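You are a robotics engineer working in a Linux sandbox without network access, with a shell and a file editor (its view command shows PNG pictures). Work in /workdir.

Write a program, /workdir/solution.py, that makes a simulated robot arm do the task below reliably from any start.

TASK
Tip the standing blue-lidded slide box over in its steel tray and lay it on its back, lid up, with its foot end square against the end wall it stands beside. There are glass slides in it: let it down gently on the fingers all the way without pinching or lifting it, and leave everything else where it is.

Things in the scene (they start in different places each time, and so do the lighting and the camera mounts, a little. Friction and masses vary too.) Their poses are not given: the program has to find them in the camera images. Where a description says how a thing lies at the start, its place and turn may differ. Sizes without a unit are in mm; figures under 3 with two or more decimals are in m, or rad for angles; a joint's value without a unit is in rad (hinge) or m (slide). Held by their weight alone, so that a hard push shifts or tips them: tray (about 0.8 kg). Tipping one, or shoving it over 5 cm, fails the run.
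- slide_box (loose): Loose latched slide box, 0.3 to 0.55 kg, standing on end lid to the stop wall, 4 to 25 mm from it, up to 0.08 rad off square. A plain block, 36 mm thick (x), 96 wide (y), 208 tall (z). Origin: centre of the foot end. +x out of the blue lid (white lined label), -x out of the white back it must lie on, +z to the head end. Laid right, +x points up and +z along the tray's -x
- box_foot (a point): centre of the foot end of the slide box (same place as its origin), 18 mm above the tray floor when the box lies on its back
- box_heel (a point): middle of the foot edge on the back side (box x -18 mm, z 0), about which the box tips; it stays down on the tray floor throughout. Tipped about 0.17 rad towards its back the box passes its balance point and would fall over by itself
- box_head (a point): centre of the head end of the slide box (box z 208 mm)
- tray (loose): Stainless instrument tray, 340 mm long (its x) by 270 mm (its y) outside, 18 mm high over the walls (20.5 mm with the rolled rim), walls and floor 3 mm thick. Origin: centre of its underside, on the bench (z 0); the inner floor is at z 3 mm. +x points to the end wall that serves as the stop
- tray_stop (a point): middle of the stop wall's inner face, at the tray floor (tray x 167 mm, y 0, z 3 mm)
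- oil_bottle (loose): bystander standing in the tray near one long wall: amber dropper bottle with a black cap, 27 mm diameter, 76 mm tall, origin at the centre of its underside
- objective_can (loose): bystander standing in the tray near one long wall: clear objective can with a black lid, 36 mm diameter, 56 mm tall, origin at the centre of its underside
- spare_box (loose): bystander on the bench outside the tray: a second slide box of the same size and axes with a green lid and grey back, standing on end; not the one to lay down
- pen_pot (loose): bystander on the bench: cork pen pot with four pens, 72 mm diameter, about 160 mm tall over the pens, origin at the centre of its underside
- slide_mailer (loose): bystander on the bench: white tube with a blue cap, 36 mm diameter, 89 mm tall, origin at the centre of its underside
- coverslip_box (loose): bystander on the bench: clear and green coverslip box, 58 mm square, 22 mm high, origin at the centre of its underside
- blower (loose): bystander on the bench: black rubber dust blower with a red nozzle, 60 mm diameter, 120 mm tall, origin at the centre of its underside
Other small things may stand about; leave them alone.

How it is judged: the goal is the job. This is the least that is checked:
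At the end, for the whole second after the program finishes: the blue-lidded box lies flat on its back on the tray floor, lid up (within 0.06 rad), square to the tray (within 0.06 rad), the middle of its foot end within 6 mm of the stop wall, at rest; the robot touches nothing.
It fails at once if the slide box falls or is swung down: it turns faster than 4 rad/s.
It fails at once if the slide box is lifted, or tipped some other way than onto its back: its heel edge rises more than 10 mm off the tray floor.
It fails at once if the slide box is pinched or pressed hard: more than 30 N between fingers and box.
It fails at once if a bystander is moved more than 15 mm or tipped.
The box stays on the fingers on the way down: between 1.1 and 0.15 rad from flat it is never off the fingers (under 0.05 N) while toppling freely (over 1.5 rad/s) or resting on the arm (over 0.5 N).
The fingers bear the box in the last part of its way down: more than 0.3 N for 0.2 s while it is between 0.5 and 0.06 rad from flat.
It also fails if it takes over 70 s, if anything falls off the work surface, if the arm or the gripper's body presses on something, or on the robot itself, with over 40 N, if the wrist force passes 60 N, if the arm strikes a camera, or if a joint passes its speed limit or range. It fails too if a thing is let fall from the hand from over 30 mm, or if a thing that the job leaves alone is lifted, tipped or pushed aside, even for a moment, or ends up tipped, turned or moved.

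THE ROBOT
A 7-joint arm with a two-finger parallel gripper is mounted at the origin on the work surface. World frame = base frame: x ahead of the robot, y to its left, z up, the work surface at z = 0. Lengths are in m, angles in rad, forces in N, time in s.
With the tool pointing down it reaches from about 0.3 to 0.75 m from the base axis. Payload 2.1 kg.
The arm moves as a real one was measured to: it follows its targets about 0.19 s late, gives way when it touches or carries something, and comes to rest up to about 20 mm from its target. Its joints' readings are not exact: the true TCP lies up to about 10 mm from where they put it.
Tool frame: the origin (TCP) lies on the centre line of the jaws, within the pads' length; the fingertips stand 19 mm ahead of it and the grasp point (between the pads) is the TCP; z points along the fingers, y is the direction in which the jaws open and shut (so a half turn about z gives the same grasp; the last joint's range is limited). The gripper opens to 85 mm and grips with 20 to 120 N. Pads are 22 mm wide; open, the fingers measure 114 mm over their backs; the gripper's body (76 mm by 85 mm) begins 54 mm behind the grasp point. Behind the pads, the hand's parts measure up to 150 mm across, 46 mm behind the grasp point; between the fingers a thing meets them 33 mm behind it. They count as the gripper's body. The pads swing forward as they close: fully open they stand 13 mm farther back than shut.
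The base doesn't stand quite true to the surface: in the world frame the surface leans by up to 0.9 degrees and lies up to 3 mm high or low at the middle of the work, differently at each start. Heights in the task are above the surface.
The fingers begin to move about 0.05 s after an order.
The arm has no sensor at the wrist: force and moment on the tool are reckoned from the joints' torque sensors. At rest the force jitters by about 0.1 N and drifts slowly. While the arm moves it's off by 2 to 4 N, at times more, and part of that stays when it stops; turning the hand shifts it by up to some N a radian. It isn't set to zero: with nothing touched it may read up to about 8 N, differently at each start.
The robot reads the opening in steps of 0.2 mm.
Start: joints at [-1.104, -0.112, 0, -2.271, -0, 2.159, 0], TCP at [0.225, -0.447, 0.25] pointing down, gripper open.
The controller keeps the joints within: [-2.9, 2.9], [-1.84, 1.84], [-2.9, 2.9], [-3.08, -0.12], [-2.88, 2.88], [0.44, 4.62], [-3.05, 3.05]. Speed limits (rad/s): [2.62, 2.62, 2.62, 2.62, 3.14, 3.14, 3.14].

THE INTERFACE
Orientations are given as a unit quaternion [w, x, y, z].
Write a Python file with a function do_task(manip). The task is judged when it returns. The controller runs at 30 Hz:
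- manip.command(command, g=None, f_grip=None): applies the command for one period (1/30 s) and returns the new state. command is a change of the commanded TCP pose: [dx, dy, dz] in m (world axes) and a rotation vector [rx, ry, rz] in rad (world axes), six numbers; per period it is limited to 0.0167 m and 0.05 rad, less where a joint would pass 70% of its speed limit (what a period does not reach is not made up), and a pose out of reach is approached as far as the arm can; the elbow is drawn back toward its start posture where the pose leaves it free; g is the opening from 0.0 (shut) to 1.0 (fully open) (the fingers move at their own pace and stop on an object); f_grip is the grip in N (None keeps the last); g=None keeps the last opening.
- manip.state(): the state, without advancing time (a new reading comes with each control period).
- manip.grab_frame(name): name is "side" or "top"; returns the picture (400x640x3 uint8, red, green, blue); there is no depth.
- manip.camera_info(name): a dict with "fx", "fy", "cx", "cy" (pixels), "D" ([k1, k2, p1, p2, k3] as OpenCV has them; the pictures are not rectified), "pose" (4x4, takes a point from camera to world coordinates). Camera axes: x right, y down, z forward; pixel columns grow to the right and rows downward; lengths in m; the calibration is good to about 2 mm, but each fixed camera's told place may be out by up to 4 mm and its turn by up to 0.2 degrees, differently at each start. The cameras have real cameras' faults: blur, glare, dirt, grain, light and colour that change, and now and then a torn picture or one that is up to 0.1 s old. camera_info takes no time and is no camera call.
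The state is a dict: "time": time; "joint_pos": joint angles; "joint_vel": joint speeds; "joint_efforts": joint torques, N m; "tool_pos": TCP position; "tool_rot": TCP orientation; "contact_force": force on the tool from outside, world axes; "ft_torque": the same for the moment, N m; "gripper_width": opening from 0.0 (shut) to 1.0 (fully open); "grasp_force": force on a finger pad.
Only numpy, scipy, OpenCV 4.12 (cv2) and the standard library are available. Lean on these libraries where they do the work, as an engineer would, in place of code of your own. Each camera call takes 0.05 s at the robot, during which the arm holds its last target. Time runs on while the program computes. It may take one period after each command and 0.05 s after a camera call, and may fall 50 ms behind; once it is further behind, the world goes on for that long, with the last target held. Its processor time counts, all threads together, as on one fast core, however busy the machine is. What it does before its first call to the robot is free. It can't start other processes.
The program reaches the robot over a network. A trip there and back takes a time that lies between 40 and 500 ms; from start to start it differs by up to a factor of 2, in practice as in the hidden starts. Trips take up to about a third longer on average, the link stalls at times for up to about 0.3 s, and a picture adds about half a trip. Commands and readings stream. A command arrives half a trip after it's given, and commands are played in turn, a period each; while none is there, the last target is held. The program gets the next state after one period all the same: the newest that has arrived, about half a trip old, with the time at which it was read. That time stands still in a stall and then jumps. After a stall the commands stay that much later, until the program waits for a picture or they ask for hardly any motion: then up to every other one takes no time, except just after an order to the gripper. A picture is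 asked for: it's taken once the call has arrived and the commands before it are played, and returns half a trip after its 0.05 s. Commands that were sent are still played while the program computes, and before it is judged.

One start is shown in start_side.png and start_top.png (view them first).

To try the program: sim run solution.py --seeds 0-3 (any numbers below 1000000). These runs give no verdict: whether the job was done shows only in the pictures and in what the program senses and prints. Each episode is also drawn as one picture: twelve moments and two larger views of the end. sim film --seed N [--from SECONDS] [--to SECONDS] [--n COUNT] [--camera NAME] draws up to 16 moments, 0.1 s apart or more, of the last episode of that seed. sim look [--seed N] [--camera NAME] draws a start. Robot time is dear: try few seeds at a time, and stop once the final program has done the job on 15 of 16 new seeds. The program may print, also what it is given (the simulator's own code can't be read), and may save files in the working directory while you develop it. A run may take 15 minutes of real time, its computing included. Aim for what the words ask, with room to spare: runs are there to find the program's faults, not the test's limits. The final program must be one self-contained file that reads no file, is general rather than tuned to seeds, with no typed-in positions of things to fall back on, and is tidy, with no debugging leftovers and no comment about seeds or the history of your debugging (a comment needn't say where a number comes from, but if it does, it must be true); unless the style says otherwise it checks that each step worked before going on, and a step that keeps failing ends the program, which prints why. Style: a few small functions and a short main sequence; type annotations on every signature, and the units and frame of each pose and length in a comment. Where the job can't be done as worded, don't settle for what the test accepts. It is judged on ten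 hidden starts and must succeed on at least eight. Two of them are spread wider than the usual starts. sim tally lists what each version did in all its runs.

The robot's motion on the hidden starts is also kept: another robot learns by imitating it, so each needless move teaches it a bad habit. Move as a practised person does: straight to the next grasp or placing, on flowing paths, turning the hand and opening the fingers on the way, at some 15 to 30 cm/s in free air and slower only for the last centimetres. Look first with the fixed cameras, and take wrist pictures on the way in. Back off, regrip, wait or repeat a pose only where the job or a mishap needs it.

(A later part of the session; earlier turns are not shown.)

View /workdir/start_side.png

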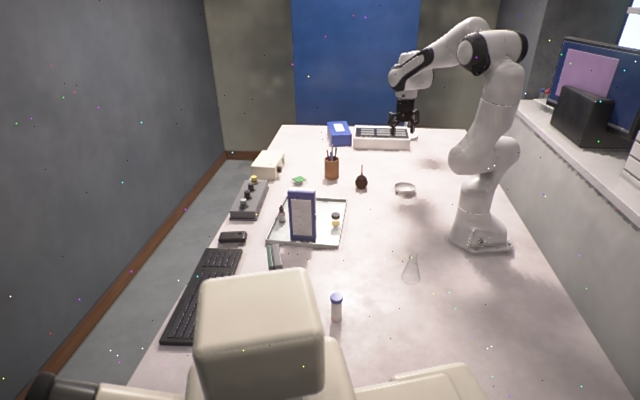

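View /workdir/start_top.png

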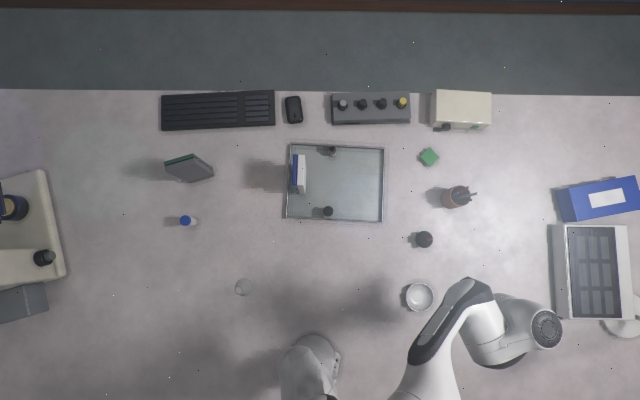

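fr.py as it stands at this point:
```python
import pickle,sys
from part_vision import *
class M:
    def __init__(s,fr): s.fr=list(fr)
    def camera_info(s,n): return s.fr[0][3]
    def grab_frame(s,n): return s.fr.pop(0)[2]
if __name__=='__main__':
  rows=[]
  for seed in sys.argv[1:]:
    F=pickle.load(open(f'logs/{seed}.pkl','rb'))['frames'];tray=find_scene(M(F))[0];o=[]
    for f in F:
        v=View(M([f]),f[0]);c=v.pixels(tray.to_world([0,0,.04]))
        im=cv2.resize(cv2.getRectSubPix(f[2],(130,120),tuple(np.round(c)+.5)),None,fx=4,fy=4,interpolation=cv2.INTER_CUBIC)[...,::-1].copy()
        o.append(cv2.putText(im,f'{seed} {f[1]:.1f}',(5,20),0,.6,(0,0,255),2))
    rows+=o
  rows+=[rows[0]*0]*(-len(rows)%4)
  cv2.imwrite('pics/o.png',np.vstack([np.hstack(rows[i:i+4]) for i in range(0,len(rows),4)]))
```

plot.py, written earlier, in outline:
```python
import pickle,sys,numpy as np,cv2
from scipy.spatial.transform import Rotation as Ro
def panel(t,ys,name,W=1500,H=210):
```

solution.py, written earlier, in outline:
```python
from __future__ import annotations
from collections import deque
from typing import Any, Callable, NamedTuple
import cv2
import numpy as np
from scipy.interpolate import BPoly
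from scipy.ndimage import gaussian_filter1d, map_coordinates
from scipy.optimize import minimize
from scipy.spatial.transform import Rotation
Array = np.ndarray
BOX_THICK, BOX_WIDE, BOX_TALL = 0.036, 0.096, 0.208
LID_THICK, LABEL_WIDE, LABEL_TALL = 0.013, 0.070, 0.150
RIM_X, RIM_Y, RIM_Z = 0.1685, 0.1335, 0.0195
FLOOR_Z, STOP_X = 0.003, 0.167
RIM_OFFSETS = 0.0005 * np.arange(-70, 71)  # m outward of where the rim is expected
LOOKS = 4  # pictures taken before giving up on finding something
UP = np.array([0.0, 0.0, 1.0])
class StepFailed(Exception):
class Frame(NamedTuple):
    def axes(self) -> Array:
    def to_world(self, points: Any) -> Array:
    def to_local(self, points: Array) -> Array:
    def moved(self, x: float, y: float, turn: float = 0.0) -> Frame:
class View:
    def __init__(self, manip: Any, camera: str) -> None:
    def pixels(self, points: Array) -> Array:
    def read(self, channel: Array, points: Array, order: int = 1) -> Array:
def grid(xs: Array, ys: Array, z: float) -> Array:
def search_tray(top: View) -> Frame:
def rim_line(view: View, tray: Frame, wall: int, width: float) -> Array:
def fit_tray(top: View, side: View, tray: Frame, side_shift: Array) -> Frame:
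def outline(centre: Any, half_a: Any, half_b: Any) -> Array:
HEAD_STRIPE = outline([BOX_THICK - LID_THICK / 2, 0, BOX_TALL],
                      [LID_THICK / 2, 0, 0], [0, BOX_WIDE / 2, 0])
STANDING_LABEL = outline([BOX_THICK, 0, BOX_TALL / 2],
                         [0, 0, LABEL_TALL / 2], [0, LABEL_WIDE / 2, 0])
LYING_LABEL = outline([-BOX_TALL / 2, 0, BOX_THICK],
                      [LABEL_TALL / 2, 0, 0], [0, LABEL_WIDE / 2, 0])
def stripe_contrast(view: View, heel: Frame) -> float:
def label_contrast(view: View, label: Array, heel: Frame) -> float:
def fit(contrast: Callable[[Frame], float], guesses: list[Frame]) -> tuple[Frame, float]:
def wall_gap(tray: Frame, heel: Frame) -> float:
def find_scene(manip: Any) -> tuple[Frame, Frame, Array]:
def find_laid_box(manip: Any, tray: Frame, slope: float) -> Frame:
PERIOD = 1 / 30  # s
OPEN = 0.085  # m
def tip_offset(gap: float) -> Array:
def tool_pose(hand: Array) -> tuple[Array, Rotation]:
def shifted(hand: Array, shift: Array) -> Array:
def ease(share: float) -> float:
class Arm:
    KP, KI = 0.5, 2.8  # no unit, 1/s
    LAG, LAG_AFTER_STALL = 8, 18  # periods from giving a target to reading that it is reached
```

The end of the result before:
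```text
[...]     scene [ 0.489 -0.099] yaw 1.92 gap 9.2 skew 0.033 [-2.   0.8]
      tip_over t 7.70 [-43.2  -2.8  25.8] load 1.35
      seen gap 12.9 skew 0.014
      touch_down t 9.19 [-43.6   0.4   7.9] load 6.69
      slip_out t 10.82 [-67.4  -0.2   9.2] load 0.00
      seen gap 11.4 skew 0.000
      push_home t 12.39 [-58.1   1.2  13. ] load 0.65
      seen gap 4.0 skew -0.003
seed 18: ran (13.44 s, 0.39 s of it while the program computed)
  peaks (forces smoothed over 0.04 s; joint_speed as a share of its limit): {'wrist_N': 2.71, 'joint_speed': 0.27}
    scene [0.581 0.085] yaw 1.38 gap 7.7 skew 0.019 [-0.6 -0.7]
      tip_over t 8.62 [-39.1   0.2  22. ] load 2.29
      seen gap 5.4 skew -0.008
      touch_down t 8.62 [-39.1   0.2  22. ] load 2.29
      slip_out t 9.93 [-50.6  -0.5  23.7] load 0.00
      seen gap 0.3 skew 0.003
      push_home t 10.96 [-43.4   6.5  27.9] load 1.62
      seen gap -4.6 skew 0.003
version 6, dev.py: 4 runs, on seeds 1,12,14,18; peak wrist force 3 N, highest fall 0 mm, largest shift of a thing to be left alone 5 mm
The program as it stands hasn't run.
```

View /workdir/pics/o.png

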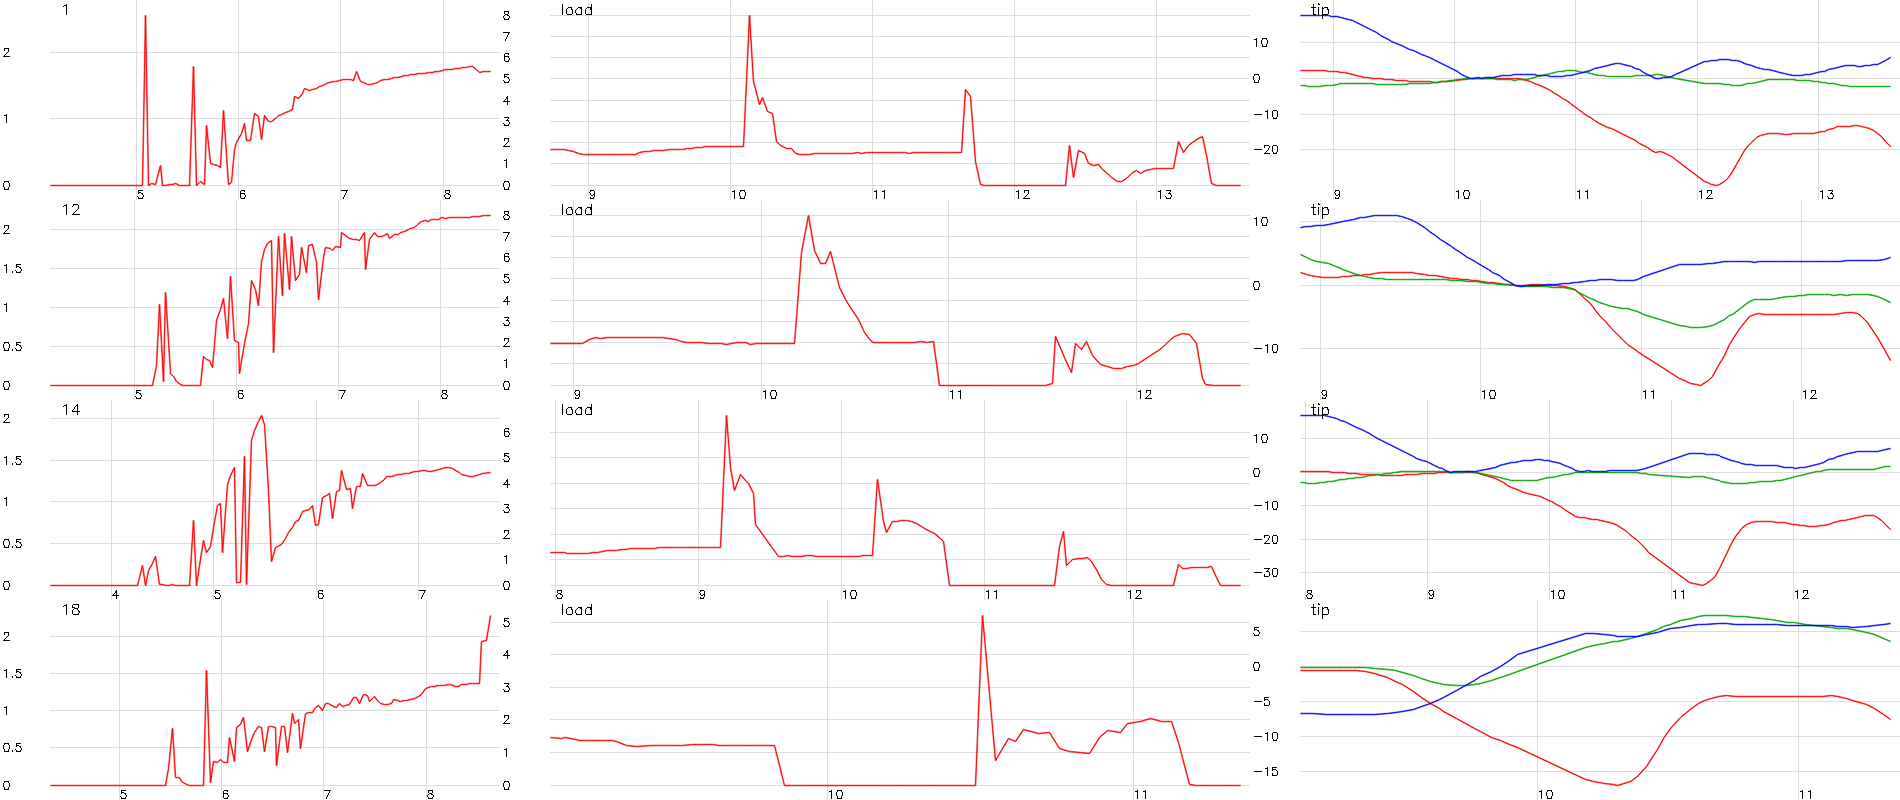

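```bash
cd /workdir; cat > ov.py <<'E'
import pickle,sys
from solution import *
from fr import M
from plot import load,panel
rows=[]
for seed in sys.argv[1:]:
    L=pickle.load(open(f'logs/{seed}.pkl','rb'));D=load(seed);o=[]
    for f in L['frames'][2:4]:
        v=View(M([f]),f[0]);i=np.argmin(abs(D['time']-f[1]));R=Rotation.from_quat(np.roll(D['tool_rot'][i],-1));p=D['tool_pos'][i]
        c=np.round(v.pixels(p))+[-20,0]
        im=cv2.resize(cv2.getRectSubPix(f[2],(101,51),tuple(c)),None,fx=6,fy=6,interpolation=cv2.INTER_CUBIC)[...,::-1].copy()
        for q in ([.011,-.049,.006],[-.011,-.049,.006]):
            cv2.circle(im,tuple(np.int32((v.pixels(p+R.apply(q))-c+[50.5,25.5])*6)),2,(0,0,255),-1)
        o.append(im)
    k=dict(L['marks'])['tip_over'];y=D['hand'][-1,3];u=np.array([np.cos(y),np.sin(y),0]);e=-15
    p0=D['tool_pos'][k];P=1e3*(D['tool_pos'][k:e]-p0);C=1e3*(D['cmd'][k:e]-p0)
    o.append(panel(D['time'][k:e],[P@u,C@u,P[:,2],C[:,2]],seed+' u,cmd u,z,cmd z',W=750,H=306))
    rows.append(np.hstack(o))
cv2.imwrite('pics/o.png',np.vstack(rows))
E
python3 ov.py 3 1 12 14 18
```

View /workdir/pics/o.png

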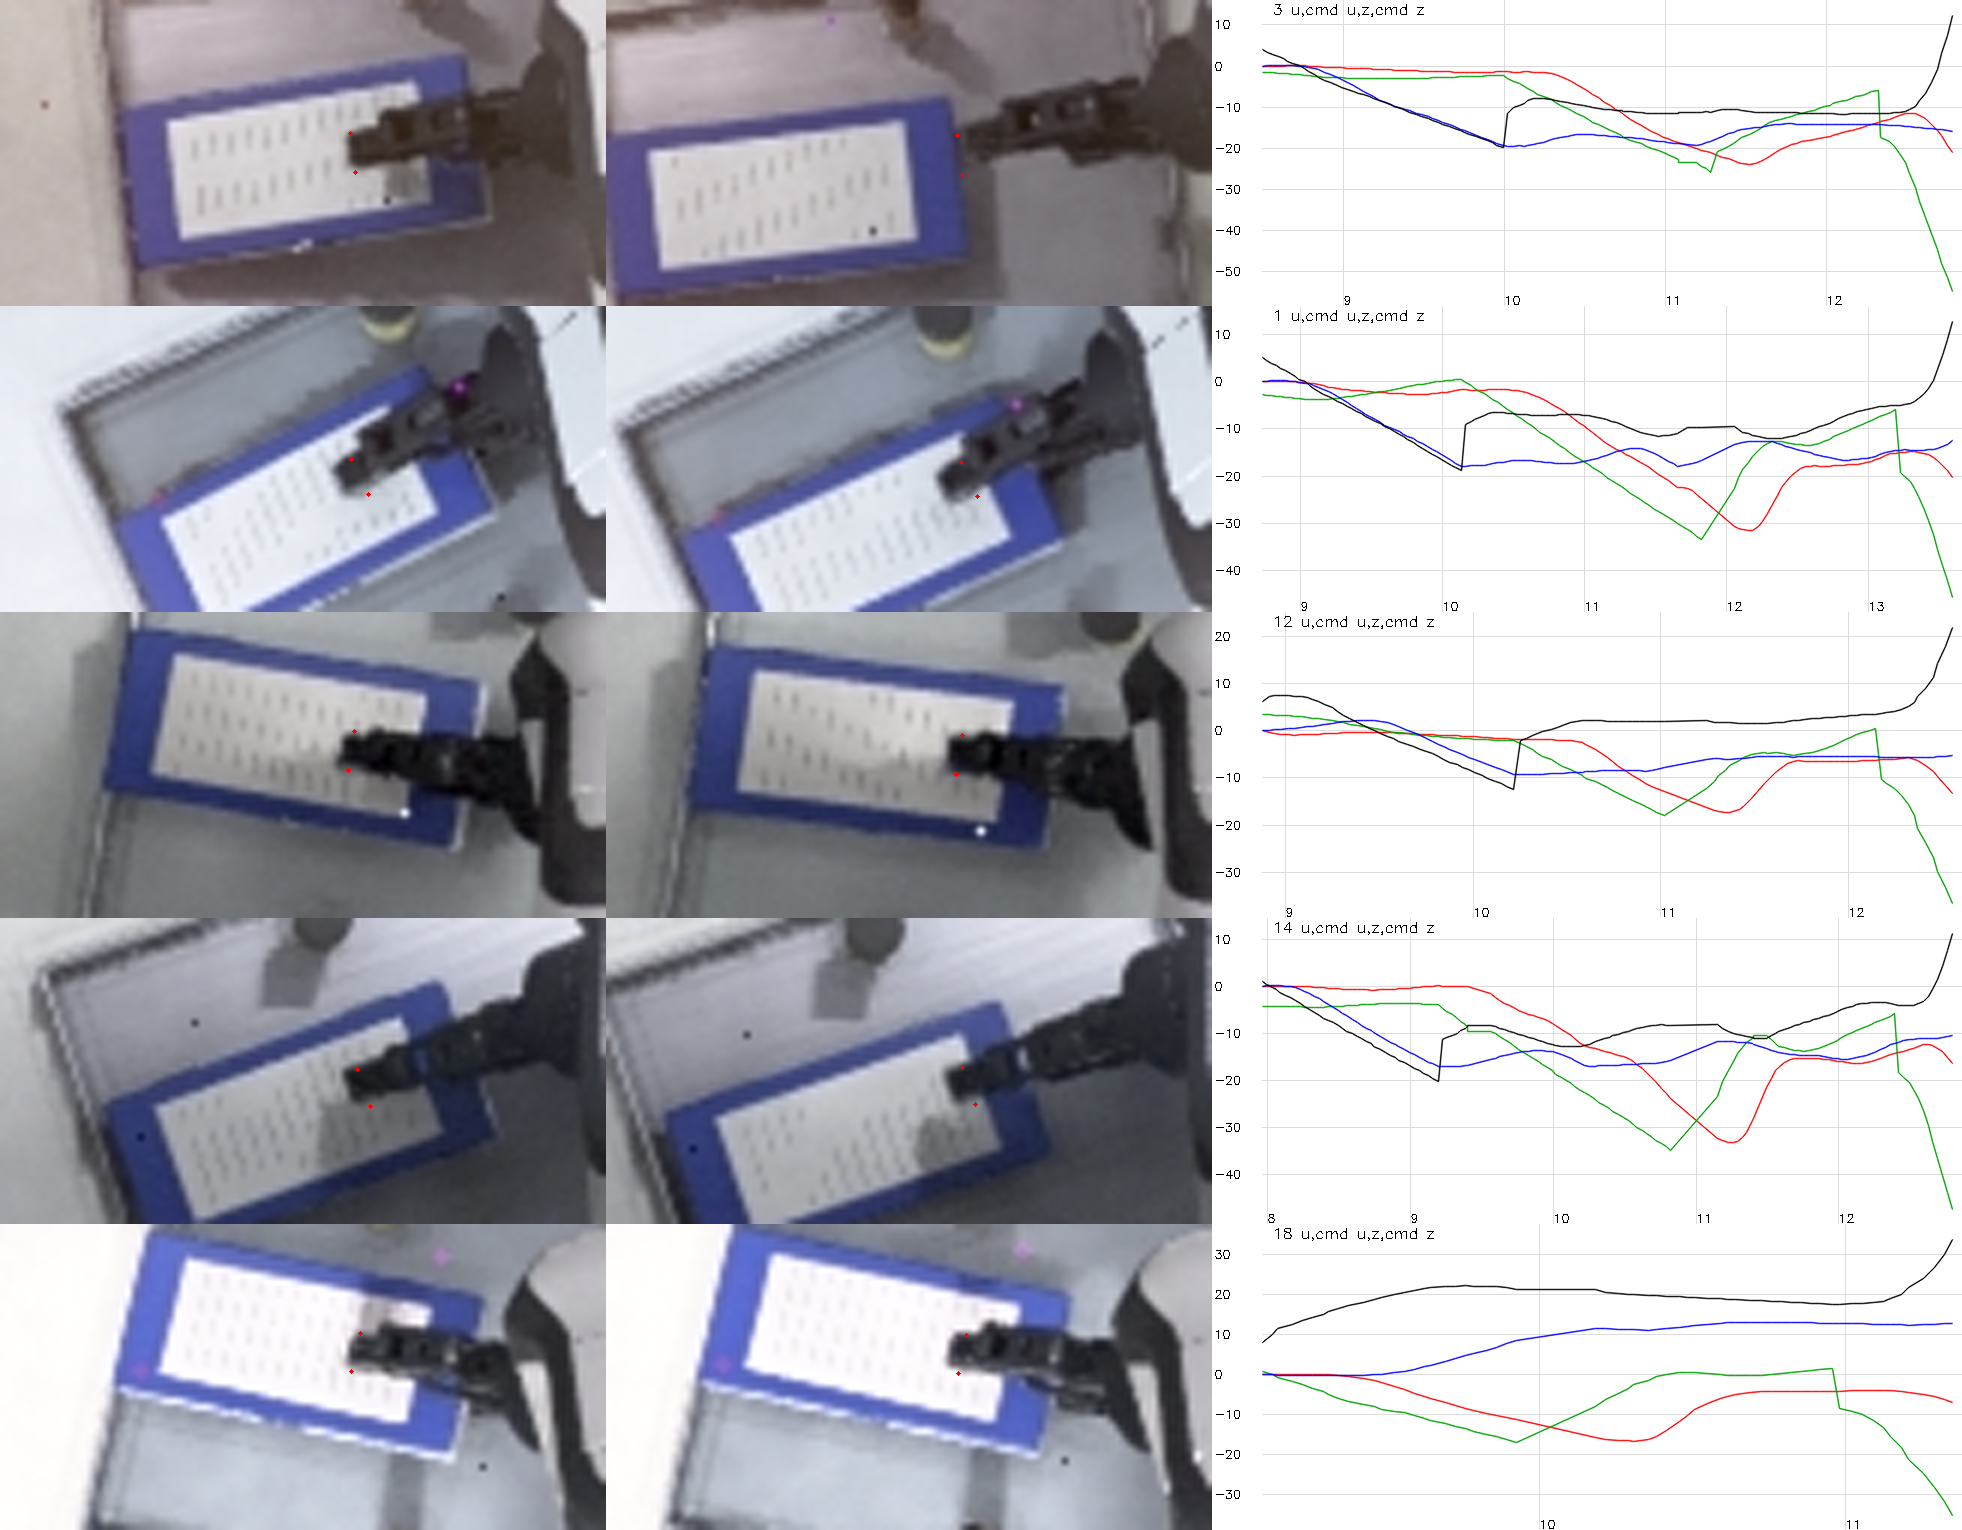

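```bash
cd /workdir; cat > p3.py <<'E'
import pickle,sys
from solution import *
from fr import M
from plot import load,panel
rows=[]
for seed in sys.argv[1:]:
    L=pickle.load(open(f'logs/{seed}.pkl','rb'));D=load(seed);tray,heel,ce=find_scene(M(L['frames']));heel=Frame(heel.origin-ce,heel.yaw)
    k=dict(L['marks'])['tip_over'];sl=slice(k-135,k);t=D['time'][sl]
    R=Rotation.from_quat(np.roll(D['tool_rot'][sl],-1,1)).as_matrix();z=R[:,:,2]@heel.axes();p=heel.to_local(D['tip'][sl]);v=p[:,1].copy();p[:,1]=0
    b=(p*z).sum(1);s=b+np.sqrt(np.maximum(b*b-(p*p).sum(1)+.208**2,0));E=p-s[:,None]*z;lean=np.arctan2(-E[:,0],E[:,2]);tilt=np.arcsin(z[:,0])
    need=(36+1e3*s*np.sin(lean-tilt))/np.cos(lean-tilt)
    rows.append(np.hstack([panel(t,[np.minimum(1e3*s,45),1e3*v,np.minimum(D['gripper_width'][sl]*85-need,45)],seed+' s, lateral, play',W=650,H=230),panel(t,[lean,tilt,D['gripper_width'][sl]],'lean tilt width',W=600,H=230),panel(t,[2*D['grasp_force'][sl]],'load',W=650,H=230)]))
cv2.imwrite('pics/o.png',np.vstack(rows))
E
python3 p3.py 3 1 12 14 18
```

View /workdir/pics/o.png

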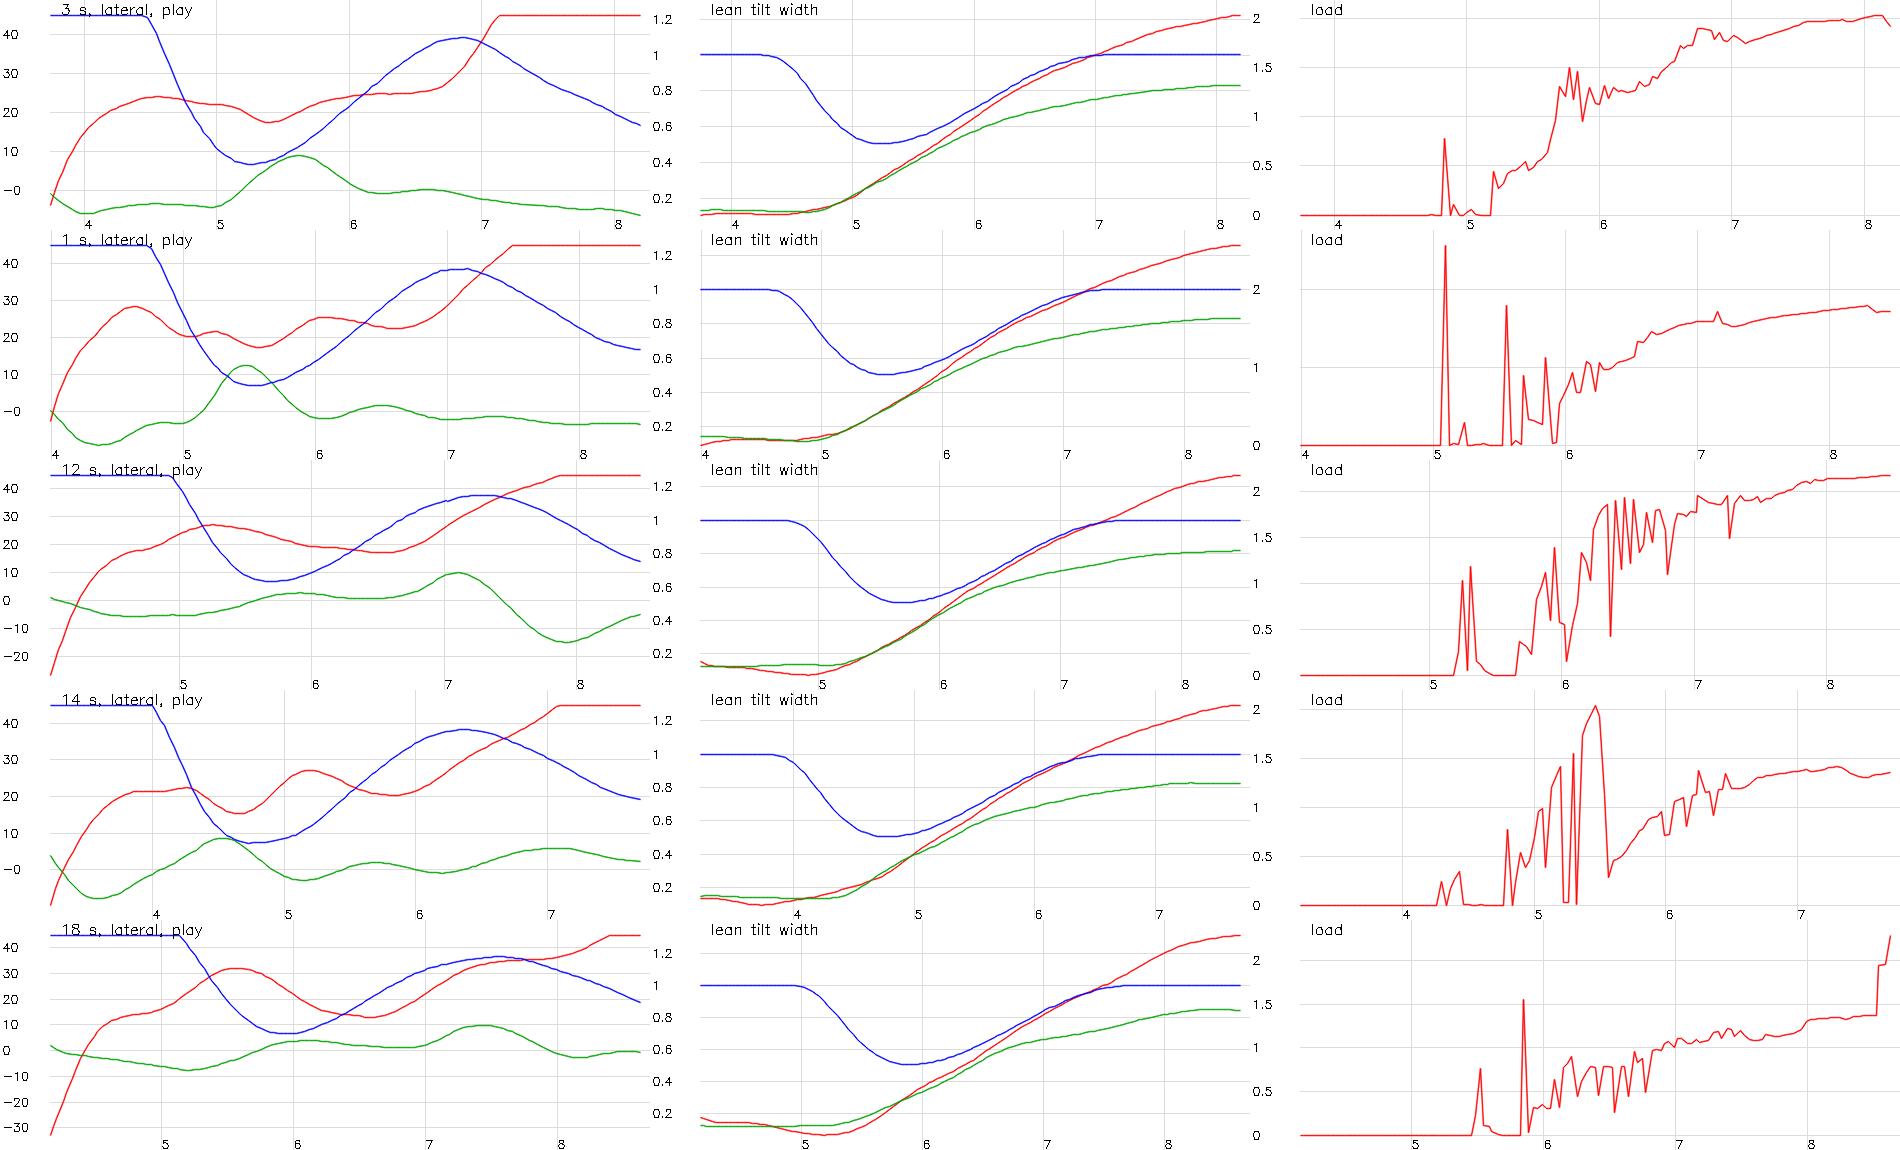

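```bash
cd /workdir; cat > kin.py <<'E'
import numpy as np
from scipy.spatial.transform import Rotation
A=[0,0,0,.0825,-.0825,0,.088];Dd=[.333,0,.316,0,.384,0,0];AL=np.pi/2*np.array([0,-1,1,1,-1,1,1])
def fk(q,L=.107+.155,rz=0):
    T=np.eye(4);Z=[];O=[]
    for a,d,al,t in zip(A,Dd,AL,q):
        c,s,ca,sa=np.cos(t),np.sin(t),np.cos(al),np.sin(al)
        T=T@np.array([[c,-s,0,a],[s*ca,c*ca,-sa,-d*sa],[s*sa,c*sa,ca,d*ca],[0,0,0,1]]);Z.append(T[:3,2]);O.append(T[:3,3])
    p=T[:3,3]+L*T[:3,2];Z=np.array(Z)
    return p,T[:3,:3]@Rotation.from_euler('z',rz).as_matrix(),np.vstack([np.cross(Z,p-np.array(O)).T,Z.T])
E
cat > idn.py <<'E'
from kin import *
from plot import *
import solution as S
rows=[]
for seed in sys.argv[1:]:
    D=load(seed);q=D['joint_pos'];t=D['time'];Rm=Rotation.from_quat(np.roll(D['tool_rot'],-1,1))
    p,R,J=fk(q[200]);print(R.T@(D['tool_pos'][200]-p),(Rotation.from_matrix(R).inv()*Rm[200]).as_rotvec())
    st=pickle.load(open(f'logs/{seed}.pkl','rb'))['steps']
    class Rep:
        i=-1
        def state(s): return st[0]
        def command(s,*a,**k): s.i+=1;return st[s.i]
    arm=S.Arm(Rep());dq=[]
    for i in range(len(t)):
        arm.step(D['hand'][i]);e=np.r_[D['cmd'][i]-D['tool_pos'][i],(arm.sent[1]*Rm[i].inv()).as_rotvec()]
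        dq.append(np.linalg.pinv(fk(q[i])[2])@e)
    qc=q+np.array(dq);e=qc[:-3]-q[3:];v=D['joint_vel'][3:];t=t[3:];k=100
    rows.append(np.vstack([panel(t[k:-20],[e[k:-20,j],.17*v[k:-20,j]],f'{seed} j{j+1}',W=650,H=170) for j in range(7)]))
cv2.imwrite('pics/o.png',np.hstack(rows))
E
python3 idn.py 1 12 18
```

View /workdir/pics/o.png

```text
[ 3.91633165e-16 -2.48104191e-16 -6.00000000e-04] [1.45369827e-15 7.77156117e-16 5.20417043e-16]
[-2.69538990e-16 -6.21508999e-16 -6.00000000e-04] [ 1.92554306e-15 -7.97972799e-16  6.34908792e-16]
[-9.20981972e-17 -5.52953546e-16 -6.00000000e-04] [ 1.73385611e-15 -2.63677968e-16  6.55725474e-16]
```

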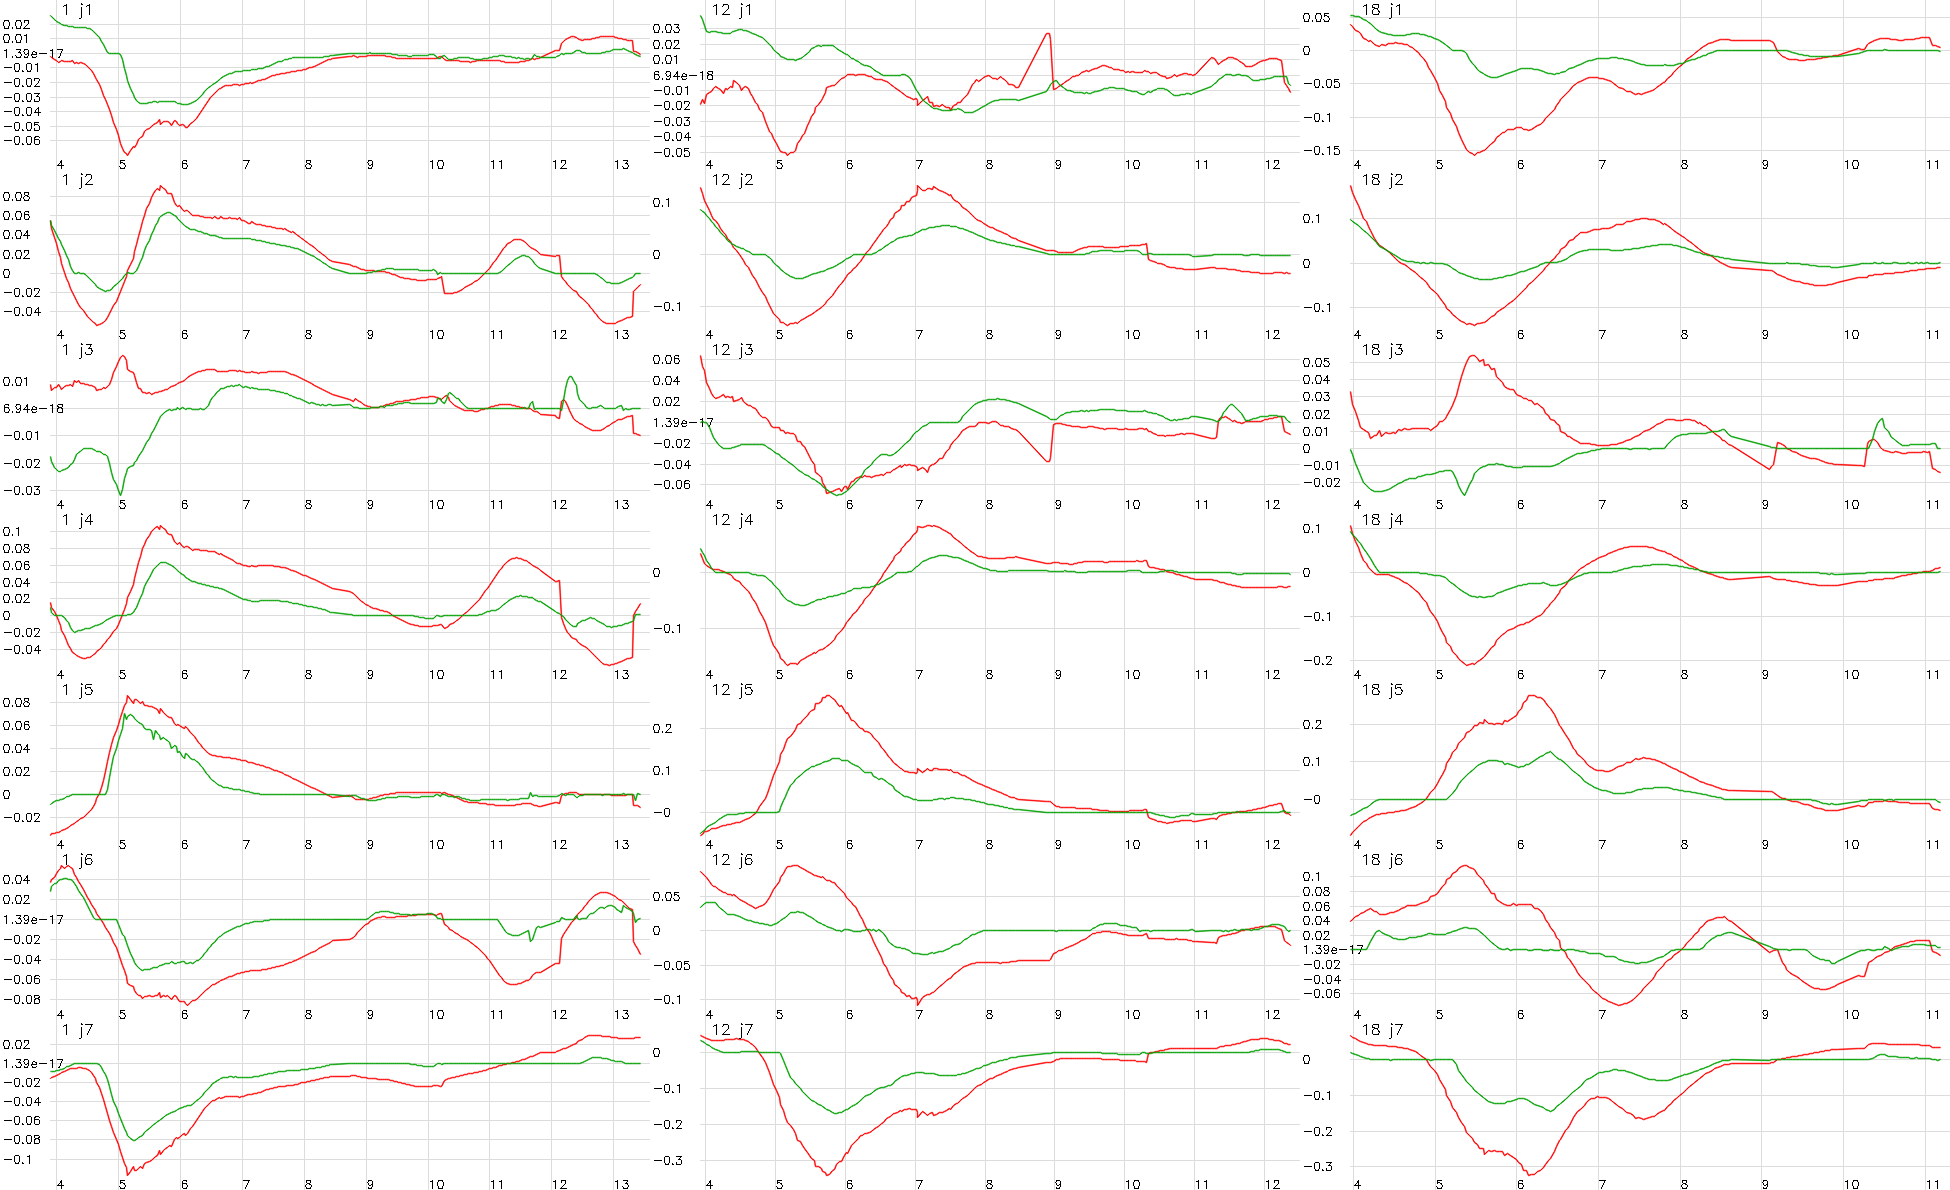

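```bash
cd /workdir; cat > st.py <<'E'
from plot import *
for seed in sys.argv[1:]:
    D=load(seed);t=D['time'];d=np.diff(t);F=pickle.load(open(f'logs/{seed}.pkl','rb'))['frames']
    print(seed,'frames',[round(f[1],2) for f in F],'zeros',(d==0).sum(),[(round(float(t[i]),2),int((t==t[i]).sum()-1),round(float(d[i]),2)) for i in np.where(d>.06)[0]])
E
python3 st.py 3 1 12 14 18
```

```text
3 frames [0.1, 0.22, 8.4, 13.47] zeros 5 [(7.32, 2, 0.12), (8.19, 0, 0.3), (11.08, 2, 0.11)]
1 frames [0.1, 0.22, 8.62, 11.96, 14.24] zeros 0 [(8.46, 0, 0.27), (11.82, 0, 0.23)]
12 frames [0.11, 0.25, 8.79, 11.16, 13.24] zeros 7 [(2.7, 4, 0.18), (7.03, 1, 0.08), (8.48, 0, 0.39), (11.02, 0, 0.22), (12.88, 2, 0.11)]
14 frames [0.12, 0.24, 7.88, 11.07, 13.49] zeros 5 [(7.62, 1, 0.08), (7.7, 0, 0.26), (9.4, 3, 0.16), (10.82, 0, 0.33), (11.4, 1, 0.09)]
18 frames [0.12, 0.29, 8.98, 10.09, 12.03] zeros 6 [(2.3, 6, 0.26), (8.62, 0, 0.47), (9.93, 0, 0.26)]
```

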